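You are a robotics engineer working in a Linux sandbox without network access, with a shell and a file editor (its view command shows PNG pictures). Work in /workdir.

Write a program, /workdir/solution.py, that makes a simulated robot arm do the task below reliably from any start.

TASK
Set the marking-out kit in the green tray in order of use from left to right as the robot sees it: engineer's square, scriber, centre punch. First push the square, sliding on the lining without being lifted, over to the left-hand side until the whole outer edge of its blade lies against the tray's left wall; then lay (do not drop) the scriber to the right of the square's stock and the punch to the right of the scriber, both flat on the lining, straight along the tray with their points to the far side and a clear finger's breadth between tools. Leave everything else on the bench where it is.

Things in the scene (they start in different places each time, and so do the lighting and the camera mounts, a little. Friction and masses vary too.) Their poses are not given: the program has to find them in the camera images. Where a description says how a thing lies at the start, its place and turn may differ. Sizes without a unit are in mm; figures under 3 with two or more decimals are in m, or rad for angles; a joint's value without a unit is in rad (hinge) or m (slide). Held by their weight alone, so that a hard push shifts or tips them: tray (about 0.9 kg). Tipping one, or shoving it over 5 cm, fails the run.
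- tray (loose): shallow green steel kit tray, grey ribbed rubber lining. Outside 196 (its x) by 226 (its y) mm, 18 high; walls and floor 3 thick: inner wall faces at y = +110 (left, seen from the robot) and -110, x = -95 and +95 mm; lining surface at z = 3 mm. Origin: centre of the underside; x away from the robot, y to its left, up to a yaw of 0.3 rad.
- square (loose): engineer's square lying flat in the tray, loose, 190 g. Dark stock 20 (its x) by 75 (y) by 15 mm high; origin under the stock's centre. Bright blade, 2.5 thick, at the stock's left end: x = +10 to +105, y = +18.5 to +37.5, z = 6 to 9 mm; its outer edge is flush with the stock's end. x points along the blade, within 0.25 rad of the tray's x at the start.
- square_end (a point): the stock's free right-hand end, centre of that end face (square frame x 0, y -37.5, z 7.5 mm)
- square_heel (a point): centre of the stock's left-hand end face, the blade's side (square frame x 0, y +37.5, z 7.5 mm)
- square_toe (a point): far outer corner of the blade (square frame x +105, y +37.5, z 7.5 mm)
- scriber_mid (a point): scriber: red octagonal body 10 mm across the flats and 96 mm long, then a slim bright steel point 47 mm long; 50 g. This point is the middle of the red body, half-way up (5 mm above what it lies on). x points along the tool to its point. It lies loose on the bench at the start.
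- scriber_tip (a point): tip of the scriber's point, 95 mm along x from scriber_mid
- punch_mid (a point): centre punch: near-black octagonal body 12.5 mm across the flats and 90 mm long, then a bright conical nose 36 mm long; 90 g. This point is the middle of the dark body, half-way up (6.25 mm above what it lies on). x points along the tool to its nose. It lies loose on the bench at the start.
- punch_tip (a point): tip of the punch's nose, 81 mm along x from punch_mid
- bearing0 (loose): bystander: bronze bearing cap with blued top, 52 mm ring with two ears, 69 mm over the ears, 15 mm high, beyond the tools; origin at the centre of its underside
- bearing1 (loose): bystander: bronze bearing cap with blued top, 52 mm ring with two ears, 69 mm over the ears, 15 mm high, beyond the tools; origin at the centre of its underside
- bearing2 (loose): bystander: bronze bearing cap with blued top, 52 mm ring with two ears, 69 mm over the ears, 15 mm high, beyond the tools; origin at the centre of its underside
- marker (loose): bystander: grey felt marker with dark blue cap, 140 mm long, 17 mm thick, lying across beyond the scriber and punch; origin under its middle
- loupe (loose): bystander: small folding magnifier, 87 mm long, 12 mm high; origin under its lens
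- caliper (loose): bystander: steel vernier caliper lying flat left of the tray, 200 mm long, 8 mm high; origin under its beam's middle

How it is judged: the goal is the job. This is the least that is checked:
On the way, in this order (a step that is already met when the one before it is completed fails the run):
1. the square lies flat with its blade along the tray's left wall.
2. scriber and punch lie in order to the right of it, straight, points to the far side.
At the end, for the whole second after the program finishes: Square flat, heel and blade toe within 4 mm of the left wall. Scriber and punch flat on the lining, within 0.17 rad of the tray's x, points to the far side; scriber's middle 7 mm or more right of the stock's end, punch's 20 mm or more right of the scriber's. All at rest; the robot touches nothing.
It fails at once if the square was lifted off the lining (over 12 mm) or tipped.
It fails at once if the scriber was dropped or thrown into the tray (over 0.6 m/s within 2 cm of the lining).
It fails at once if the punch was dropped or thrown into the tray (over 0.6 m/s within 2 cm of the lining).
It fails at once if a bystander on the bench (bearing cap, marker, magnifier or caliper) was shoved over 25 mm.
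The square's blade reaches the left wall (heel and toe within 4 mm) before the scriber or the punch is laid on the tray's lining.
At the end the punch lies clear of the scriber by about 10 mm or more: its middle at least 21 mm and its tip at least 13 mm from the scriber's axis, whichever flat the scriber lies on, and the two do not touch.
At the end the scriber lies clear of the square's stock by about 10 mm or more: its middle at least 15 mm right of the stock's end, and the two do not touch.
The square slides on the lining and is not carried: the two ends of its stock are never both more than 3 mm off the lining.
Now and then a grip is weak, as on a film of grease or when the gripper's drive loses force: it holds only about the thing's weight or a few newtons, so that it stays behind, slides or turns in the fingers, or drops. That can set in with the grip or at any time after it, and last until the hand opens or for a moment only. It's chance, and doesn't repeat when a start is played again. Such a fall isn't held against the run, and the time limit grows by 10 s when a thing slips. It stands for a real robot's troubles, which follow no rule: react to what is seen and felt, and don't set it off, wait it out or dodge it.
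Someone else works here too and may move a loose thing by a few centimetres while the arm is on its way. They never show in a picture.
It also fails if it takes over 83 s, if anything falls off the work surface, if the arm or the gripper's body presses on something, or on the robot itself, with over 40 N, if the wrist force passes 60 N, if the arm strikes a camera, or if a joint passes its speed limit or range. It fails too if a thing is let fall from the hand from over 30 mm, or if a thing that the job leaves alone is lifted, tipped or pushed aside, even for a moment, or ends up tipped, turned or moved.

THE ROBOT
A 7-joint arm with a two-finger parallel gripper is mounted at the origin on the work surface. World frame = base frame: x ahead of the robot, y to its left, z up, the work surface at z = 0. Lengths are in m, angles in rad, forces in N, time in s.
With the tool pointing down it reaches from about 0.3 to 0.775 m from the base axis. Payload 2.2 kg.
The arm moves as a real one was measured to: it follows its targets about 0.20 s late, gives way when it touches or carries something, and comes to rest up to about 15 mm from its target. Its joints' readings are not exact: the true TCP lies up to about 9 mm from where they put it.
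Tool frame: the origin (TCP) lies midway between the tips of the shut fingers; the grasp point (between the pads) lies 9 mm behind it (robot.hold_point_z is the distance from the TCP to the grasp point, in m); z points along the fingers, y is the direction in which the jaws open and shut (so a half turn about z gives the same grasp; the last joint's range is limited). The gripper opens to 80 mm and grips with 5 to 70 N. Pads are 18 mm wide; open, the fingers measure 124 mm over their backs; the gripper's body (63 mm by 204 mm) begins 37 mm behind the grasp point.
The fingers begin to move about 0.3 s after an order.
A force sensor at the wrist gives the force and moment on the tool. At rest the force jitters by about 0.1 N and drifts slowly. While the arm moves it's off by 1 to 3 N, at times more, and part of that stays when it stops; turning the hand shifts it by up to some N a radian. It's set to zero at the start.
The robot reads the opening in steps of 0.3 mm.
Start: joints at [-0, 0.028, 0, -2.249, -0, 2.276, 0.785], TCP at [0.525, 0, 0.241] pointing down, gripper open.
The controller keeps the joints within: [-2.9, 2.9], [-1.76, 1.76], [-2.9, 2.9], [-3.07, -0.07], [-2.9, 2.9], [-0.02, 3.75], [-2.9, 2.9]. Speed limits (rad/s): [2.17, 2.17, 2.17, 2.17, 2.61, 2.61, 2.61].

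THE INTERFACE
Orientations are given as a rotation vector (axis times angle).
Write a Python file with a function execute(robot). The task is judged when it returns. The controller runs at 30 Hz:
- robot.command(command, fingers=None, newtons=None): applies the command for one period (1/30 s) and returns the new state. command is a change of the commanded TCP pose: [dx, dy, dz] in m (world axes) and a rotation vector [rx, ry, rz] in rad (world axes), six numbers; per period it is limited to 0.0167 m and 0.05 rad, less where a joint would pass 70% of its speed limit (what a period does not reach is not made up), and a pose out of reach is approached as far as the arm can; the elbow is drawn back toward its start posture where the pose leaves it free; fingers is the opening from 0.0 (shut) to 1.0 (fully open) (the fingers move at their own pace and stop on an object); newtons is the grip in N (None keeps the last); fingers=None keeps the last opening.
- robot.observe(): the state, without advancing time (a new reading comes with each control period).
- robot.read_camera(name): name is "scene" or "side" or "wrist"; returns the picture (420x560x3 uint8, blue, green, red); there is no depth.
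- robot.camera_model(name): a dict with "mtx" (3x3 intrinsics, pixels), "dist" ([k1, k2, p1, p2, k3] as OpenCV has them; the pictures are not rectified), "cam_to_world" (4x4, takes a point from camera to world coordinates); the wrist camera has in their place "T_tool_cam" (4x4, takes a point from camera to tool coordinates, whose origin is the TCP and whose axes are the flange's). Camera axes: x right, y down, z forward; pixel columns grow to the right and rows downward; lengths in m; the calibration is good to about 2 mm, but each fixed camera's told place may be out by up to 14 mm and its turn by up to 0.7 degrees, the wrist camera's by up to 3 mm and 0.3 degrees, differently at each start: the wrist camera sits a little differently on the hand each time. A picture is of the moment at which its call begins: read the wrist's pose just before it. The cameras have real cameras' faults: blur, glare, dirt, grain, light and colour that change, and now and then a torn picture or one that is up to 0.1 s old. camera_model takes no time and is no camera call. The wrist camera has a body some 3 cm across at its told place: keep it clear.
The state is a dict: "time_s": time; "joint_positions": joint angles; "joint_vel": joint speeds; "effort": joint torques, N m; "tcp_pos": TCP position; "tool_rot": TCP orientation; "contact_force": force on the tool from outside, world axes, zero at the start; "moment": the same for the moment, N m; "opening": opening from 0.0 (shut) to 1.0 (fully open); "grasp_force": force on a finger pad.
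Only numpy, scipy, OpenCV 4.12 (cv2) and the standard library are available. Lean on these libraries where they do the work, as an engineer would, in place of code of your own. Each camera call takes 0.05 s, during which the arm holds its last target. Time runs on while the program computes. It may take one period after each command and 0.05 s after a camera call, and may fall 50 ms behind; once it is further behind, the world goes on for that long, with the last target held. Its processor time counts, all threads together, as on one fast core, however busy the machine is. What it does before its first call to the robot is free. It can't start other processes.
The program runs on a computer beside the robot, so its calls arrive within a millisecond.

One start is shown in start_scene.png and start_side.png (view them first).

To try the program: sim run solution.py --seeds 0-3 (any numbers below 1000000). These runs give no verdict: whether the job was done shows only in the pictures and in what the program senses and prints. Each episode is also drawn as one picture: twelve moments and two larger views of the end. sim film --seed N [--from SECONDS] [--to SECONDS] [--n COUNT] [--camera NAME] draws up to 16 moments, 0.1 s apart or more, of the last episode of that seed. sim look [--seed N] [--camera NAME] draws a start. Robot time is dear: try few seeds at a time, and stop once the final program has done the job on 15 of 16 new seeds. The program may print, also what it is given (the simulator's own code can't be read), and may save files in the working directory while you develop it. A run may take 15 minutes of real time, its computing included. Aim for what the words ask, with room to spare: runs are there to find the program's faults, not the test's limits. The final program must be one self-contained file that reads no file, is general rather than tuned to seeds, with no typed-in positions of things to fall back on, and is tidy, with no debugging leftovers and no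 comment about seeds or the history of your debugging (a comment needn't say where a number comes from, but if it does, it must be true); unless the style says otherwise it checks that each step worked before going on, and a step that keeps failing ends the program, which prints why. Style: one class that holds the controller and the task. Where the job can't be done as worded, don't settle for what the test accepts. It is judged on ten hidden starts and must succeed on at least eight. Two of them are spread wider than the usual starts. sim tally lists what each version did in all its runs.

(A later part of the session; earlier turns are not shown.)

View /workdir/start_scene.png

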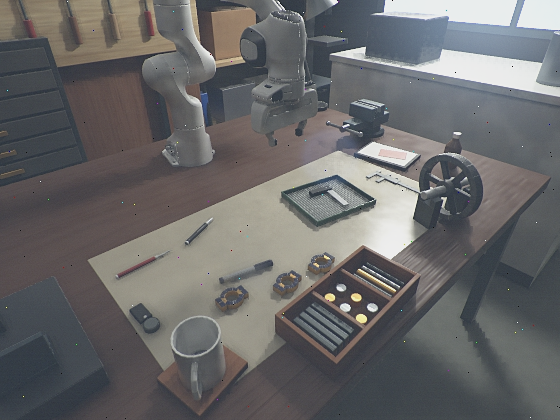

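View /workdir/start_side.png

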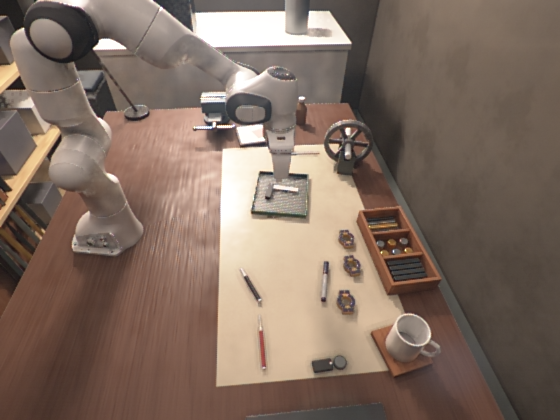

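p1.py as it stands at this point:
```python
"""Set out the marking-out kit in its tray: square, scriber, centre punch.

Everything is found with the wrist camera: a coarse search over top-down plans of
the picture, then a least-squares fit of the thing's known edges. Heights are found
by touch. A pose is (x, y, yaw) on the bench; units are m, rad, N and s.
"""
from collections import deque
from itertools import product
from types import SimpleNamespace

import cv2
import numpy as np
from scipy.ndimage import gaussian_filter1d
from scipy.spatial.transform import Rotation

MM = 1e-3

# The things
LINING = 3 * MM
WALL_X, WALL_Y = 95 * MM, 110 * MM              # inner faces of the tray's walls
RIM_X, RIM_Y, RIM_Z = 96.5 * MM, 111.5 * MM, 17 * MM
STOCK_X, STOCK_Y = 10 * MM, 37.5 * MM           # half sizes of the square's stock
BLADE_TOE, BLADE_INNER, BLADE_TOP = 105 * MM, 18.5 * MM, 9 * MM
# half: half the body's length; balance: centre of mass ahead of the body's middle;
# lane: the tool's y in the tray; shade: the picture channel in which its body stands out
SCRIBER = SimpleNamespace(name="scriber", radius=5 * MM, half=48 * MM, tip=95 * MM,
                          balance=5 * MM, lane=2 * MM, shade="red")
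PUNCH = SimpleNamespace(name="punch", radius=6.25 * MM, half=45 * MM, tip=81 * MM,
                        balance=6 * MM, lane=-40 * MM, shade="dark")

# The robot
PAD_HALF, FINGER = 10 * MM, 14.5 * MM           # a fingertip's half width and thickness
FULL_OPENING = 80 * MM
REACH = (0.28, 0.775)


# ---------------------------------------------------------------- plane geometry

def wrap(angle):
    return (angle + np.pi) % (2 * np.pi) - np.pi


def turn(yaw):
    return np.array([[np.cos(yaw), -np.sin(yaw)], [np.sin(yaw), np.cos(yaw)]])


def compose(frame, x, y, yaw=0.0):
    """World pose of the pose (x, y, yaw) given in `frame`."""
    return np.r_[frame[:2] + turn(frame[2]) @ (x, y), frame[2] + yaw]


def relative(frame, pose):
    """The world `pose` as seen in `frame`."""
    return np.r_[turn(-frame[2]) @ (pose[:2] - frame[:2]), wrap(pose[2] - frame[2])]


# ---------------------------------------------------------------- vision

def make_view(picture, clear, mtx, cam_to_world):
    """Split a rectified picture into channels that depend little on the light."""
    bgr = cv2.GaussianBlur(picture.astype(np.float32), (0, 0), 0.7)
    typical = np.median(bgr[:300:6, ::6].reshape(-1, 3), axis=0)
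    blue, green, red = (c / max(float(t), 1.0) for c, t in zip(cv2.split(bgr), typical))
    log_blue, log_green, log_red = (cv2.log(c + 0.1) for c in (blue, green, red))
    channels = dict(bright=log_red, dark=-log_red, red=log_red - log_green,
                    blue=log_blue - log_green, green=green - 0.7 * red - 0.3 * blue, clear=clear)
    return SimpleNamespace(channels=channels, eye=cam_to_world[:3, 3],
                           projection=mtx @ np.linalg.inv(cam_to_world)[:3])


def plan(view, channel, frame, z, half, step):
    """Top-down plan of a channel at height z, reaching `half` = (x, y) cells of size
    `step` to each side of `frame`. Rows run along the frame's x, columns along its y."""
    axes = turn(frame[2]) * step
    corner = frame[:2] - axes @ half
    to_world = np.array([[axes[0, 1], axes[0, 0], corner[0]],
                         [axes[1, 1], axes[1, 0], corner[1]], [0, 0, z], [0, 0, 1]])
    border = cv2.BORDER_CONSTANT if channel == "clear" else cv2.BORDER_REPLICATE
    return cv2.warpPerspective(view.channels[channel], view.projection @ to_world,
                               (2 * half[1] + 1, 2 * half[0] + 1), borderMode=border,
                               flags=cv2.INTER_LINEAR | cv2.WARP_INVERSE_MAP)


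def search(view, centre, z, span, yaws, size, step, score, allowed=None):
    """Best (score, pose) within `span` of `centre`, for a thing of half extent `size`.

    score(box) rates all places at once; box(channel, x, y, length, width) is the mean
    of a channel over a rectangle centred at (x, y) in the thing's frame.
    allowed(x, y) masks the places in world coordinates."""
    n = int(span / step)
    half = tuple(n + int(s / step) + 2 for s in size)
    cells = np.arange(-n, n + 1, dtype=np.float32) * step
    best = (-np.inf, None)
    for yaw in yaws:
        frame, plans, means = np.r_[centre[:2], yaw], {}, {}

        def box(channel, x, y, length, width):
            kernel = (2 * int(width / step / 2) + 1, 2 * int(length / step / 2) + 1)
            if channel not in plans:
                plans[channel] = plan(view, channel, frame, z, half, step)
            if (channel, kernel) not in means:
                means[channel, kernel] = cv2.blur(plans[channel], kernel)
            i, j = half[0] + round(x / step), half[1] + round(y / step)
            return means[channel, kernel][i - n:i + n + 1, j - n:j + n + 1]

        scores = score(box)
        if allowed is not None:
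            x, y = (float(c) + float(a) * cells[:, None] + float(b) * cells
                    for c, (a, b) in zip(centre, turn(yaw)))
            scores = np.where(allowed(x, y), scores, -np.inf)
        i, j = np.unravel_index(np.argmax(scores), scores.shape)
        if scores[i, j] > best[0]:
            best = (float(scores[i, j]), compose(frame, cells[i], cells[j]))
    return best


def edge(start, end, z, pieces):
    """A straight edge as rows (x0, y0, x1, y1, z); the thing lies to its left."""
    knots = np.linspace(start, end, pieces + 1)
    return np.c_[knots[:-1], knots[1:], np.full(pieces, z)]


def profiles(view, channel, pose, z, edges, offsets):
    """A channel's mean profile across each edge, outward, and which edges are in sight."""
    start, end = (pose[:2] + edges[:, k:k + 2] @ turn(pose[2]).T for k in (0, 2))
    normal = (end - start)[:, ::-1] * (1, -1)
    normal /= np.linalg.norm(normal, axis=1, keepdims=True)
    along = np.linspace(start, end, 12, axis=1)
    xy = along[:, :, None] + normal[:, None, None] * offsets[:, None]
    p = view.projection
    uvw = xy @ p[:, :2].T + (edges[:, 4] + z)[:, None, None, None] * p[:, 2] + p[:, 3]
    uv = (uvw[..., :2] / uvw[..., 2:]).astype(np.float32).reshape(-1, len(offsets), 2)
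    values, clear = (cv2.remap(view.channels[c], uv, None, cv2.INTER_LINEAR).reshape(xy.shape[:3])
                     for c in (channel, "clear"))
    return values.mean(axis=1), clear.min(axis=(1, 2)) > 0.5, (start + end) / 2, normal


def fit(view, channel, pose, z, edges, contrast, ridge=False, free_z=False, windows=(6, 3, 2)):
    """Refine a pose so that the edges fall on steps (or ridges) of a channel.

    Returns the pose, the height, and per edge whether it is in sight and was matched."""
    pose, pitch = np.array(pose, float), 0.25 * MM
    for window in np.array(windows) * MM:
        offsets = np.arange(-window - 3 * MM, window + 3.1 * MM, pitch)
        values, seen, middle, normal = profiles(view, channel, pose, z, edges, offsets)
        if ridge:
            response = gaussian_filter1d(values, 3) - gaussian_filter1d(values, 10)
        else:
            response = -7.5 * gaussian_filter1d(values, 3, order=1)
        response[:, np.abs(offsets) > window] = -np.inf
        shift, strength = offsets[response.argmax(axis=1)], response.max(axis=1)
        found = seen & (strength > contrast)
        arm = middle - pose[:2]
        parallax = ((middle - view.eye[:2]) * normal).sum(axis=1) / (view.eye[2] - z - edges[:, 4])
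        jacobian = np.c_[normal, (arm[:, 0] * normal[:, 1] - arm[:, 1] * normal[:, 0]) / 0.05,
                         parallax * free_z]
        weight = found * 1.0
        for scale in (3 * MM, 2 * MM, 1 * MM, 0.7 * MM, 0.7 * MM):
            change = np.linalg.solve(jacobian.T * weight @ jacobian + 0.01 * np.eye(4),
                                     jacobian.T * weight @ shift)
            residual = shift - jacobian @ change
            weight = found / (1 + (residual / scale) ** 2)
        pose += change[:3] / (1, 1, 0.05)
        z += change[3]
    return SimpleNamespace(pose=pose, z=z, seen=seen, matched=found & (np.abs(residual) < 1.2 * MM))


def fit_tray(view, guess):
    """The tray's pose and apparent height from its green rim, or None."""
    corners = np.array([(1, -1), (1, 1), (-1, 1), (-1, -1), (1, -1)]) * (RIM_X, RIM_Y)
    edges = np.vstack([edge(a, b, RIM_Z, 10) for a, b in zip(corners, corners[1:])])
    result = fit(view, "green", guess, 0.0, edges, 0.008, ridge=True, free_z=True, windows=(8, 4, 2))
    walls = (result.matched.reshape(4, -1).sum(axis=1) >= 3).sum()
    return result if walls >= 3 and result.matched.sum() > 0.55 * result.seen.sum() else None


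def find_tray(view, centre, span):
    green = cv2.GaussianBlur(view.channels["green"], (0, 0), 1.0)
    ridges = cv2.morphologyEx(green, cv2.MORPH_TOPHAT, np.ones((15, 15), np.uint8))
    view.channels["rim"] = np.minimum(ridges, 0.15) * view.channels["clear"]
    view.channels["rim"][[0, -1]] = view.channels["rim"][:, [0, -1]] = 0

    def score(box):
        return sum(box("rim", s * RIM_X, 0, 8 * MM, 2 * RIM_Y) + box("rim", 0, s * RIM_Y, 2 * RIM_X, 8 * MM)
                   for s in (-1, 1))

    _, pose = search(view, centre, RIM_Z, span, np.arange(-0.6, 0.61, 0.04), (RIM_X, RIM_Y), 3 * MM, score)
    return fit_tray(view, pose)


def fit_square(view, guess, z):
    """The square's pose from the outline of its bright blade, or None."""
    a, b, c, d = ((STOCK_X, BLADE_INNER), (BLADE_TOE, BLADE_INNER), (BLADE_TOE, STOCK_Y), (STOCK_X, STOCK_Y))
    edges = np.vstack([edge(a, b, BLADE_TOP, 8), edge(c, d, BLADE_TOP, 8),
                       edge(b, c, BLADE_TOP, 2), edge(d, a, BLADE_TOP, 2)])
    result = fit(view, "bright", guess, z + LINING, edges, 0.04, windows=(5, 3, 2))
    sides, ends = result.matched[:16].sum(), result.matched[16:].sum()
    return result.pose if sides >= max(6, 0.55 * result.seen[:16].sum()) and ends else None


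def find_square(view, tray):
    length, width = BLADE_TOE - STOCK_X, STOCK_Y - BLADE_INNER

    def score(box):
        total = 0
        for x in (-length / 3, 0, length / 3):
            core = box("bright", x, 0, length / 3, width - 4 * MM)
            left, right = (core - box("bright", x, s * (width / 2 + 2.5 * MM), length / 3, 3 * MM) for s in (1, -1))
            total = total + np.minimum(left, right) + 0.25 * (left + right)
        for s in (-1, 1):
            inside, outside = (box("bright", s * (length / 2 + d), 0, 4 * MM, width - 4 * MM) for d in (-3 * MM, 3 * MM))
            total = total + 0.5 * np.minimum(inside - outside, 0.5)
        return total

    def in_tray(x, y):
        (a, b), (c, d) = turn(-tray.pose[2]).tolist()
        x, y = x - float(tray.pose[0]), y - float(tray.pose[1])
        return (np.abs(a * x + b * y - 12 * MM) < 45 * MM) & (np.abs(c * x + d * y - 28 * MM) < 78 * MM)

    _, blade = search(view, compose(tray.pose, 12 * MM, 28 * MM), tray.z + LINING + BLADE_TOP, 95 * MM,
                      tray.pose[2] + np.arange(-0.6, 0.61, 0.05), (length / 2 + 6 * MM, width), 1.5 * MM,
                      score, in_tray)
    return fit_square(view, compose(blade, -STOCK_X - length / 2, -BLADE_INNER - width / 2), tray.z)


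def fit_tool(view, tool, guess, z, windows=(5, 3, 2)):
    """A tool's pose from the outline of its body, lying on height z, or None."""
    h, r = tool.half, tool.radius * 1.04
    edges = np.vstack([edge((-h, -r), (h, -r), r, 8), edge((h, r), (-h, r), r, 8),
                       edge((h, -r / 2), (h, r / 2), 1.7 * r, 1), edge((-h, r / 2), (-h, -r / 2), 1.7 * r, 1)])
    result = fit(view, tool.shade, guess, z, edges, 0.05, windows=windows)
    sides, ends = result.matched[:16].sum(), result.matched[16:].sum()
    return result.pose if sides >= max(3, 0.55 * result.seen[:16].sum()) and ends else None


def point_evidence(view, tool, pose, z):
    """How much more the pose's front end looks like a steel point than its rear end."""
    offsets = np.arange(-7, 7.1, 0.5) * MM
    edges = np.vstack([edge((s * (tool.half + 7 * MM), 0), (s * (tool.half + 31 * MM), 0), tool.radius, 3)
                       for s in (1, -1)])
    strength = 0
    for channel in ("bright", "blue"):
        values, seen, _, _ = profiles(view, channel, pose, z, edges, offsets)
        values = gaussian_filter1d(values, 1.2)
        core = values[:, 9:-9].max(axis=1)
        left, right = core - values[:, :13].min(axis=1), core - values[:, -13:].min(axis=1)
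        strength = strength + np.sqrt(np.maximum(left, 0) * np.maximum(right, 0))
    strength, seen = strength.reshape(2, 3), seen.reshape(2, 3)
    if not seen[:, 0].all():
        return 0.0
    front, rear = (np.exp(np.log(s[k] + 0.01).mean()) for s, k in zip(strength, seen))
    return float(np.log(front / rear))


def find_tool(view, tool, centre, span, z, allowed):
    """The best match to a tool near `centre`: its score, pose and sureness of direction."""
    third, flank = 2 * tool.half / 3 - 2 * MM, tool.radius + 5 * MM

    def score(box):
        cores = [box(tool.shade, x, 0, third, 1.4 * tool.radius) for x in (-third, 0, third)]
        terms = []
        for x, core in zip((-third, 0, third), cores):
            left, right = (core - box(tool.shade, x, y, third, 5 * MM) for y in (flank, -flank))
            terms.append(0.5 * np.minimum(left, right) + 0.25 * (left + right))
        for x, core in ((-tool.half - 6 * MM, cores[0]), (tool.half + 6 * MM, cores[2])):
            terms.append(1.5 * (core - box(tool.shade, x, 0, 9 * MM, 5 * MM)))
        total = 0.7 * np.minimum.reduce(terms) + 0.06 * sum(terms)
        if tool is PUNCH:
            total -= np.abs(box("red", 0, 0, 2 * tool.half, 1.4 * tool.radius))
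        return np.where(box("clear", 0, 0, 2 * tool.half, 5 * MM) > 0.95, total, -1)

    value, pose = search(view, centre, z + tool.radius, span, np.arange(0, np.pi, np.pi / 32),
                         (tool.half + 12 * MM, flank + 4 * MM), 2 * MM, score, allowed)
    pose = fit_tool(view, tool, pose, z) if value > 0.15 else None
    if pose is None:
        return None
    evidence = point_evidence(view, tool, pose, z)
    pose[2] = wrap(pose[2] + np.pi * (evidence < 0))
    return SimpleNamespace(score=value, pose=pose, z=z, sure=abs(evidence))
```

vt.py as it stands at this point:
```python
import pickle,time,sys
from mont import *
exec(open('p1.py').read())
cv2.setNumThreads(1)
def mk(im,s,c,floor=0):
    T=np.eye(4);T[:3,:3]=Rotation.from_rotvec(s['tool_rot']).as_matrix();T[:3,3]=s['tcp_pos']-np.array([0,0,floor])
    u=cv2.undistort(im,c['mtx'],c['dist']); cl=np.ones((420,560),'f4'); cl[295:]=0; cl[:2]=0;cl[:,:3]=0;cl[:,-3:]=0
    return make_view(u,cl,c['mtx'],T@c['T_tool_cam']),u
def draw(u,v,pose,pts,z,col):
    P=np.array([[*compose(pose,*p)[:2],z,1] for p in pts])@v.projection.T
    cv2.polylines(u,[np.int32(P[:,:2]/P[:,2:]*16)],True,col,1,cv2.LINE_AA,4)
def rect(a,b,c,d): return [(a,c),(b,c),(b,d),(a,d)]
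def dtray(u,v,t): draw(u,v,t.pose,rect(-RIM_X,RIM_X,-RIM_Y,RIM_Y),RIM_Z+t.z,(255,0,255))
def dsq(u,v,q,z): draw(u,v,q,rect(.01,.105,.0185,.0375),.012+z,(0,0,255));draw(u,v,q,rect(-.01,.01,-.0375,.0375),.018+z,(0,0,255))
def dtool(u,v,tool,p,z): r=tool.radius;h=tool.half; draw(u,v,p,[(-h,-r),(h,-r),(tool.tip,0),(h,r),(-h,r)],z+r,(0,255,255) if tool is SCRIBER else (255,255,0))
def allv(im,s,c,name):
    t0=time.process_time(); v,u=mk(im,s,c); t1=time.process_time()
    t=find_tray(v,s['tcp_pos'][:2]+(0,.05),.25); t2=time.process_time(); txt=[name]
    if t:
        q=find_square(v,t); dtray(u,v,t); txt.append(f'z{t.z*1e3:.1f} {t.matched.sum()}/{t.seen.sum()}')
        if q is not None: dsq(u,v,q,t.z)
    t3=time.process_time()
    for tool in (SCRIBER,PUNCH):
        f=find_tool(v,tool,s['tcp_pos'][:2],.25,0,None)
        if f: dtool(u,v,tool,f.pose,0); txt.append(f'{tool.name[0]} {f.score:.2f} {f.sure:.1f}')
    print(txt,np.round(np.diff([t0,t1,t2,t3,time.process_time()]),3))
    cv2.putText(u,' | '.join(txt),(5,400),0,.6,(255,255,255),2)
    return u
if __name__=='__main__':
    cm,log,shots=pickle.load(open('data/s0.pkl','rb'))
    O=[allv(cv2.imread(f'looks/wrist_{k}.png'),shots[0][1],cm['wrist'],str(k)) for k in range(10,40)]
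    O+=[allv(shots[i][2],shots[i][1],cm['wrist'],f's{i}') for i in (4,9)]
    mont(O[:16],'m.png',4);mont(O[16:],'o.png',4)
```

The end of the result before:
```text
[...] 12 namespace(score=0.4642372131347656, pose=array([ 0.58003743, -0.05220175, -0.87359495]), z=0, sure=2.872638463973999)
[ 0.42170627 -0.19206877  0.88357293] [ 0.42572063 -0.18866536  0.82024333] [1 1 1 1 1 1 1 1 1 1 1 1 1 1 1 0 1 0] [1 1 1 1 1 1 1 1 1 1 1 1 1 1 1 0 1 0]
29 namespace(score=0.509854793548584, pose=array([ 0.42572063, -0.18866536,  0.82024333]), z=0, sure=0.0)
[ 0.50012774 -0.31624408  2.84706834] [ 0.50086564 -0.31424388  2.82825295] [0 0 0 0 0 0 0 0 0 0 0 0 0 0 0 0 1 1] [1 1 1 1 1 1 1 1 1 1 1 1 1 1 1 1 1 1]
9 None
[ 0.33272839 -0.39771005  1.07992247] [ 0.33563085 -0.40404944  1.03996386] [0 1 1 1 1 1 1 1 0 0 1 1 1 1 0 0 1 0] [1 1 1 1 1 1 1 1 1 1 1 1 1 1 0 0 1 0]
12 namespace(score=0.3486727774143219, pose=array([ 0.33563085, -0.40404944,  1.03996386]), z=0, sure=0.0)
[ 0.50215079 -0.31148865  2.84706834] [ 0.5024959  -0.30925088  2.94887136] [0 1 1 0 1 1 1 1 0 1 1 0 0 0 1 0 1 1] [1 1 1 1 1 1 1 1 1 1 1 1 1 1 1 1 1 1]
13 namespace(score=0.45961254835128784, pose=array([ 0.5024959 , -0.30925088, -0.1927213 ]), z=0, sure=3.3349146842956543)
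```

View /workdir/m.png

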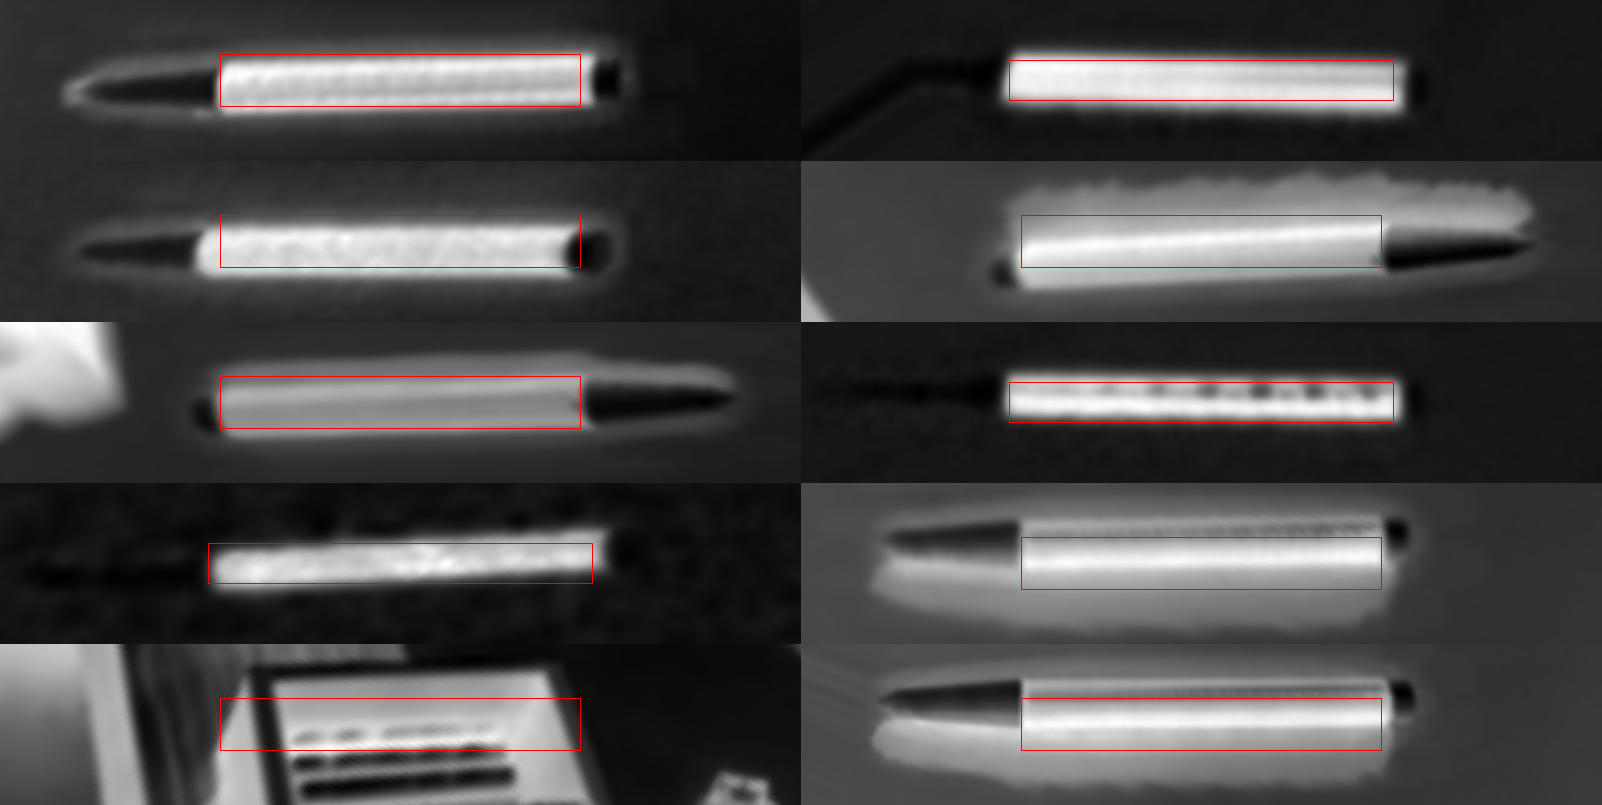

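```bash
cd /workdir; python3 - <<'E'
s=open('p1.py').read()
s=s.replace('''def search(view, centre, z, span, yaws, size, step, score, allowed=None):
    """Best (score, pose) within `span` of `centre`, for a thing of half extent `size`.
''','''def search(view, centre, z, span, yaws, size, step, score, allowed=None, count=1):
    """The `count` best distinct (score, pose) within `span` of `centre`, best first,
    for a thing of half extent `size`.
''')
s=s.replace("    best = (-np.inf, None)\n","    peaks = []\n")
s=s.replace('''        i, j = np.unravel_index(np.argmax(scores), scores.shape)
        if scores[i, j] > best[0]:
            best = (float(scores[i, j]), compose(frame, cells[i], cells[j]))
    return best
''','''        for _ in range(count):
            i, j = np.unravel_index(np.argmax(scores), scores.shape)
            peaks.append((float(scores[i, j]), compose(frame, cells[i], cells[j])))
            scores[max(i - 15, 0):i + 16, max(j - 6, 0):j + 7] = -np.inf
    best = []
    for value, pose in sorted(peaks, key=lambda peak: -peak[0]):
        if len(best) < count and all(np.hypot(*(pose - other)[:2]) > 20 * MM for _, other in best):
            best.append((value, pose))
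    return best
''')
s=s.replace("_, pose = search(","[(_, pose)] = search(").replace("_, blade = search(view, compose(tray.pose, 12 * MM, 28 * MM), tray.z + LINING + BLADE_TOP, 95 * MM,\n                      tray.pose[2] + np.arange(-0.6, 0.61, 0.05), (length / 2 + 6 * MM, width), 1.5 * MM,\n                      score, in_tray)",
"[(_, blade)] = search(view, compose(tray.pose, 12 * MM, 28 * MM), tray.z + LINING + BLADE_TOP, 95 * MM,\n                          tray.pose[2] + np.arange(-0.6, 0.61, 0.05), (length / 2 + 6 * MM, width),\n                          1.5 * MM, score, in_tray)")
s=s.replace('edges, 0.04, windows=(5, 3, 2))','edges, 0.06, windows=(5, 3, 2))')
i=s.index('def fit_tool');j=s.index('def point_evidence')
s=s[:i]+'''def fit_tool(view, tool, guess, z, span=8 * MM):
    """Refine the pose of a tool lying on height z from the outline of its body and the
    steel at both ends. Also gives the contrast left on its sides and at its weaker end."""
    h, r, step = tool.half, tool.radius, 0.5 * MM
    strip, quarters = 2 * MM, np.array([-0.75, -0.25, 0.25, 0.75]) * h

    def contrast(box, inside, outside, size, channel=tool.shade):
        return np.minimum(box(channel, *inside, *size) - box(channel, *outside, *size), 0.8)

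    def score(box):
        total = 0
        for x, s in product(quarters, (-1, 1)):
            side = contrast(box, (x, s * (r - strip / 2)), (x, s * (r + 0.75 * strip)), (h / 2, strip))
            total = total + side * box("clear", x, s * r, h / 2, strip) / 4
        for s in (-1, 1):
            end = contrast(box, (s * (h - 2 * MM), 0), (s * (h + 2 * MM), 0), (3 * MM, 1.4 * r))
            total = total + 0.7 * end * box("clear", s * h, 0, 3 * MM, 1.4 * r)
        return total

    pose = guess
    for reach, yaws in ((span, np.linspace(-0.09, 0.09, 7)), (2 * MM, np.linspace(-0.02, 0.02, 5))):
        [(_, pose)] = search(view, pose, z + 1.3 * r, reach, pose[2] + yaws, (h + 5 * MM, r + 4 * MM), step, score)

    offsets = np.arange(-4, 4.1, 0.5) * MM
    edges = np.vstack([edge((-h, -r), (h, -r), r, 4), edge((h, r), (-h, r), r, 4),
                       edge((h, -r / 2), (h, r / 2), 1.5 * r, 1), edge((-h, r / 2), (-h, -r / 2), 1.5 * r, 1)])
    values, seen, _, _ = profiles(view, tool.shade, pose, z, edges, offsets)
    drop = (np.maximum.accumulate(values, axis=1) - values)[:, 4:].max(axis=1)
    if seen[:8].sum() < 2 or not seen[8:].any():
        return SimpleNamespace(pose=pose, z=z, sides=0.0, ends=0.0)
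    return SimpleNamespace(pose=pose, z=z, sides=drop[:8][seen[:8]].mean(), ends=drop[8:][seen[8:]].min())


'''+s[j:]
i=s.index('    value, pose = search(view, centre, z + tool.radius')
s=s[:i]+'''    matches = []
    for value, pose in search(view, centre, z + tool.radius, span, np.arange(0, np.pi, np.pi / 32),
                              (tool.half + 12 * MM, flank + 4 * MM), 2 * MM, score, allowed, count=4):
        if value > 0.1:
            match = fit_tool(view, tool, pose, z)
            match.point = point_evidence(view, tool, match.pose, z)
            match.pose[2] = wrap(match.pose[2] + np.pi * (match.point < 0))
            match.score = value
            matches.append(match)
    return matches
'''
open('p1.py','w').write(s)
s=open('vt.py').read()
s=s.replace('''        f=find_tool(v,tool,s['tcp_pos'][:2],.25,0,None)
        if f: dtool(u,v,tool,f.pose,0); txt.append(f'{tool.name[0]} {f.score:.2f} {f.sure:.1f}')''','''        for f in find_tool(v,tool,s['tcp_pos'][:2],.25,0,None):
            dtool(u,v,tool,f.pose,0); p=v.projection@[*f.pose[:2],0,1]
            cv2.putText(u,f'{f.score:.2f} {f.sides:.2f} {f.ends:.2f} {abs(f.point):.1f}',(min(380,int(p[0]/p[2])),int(p[1]/p[2])),0,.5,(255,255,255),1,16)''')
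s=s.replace("print(txt,","print(txt,").replace("for i in (4,9)","for i in (13,9)")
open('vt.py','w').write(s)
E
python3 vt.py | tail -3
```

View /workdir/m.png

View /workdir/o.png

```text
['39', 'z4.4 23/23'] [0.025 0.113 0.045 0.9  ]
['s13'] [0.029 0.123 0.    0.891]
['s9'] [0.029 0.125 0.    0.885]
```

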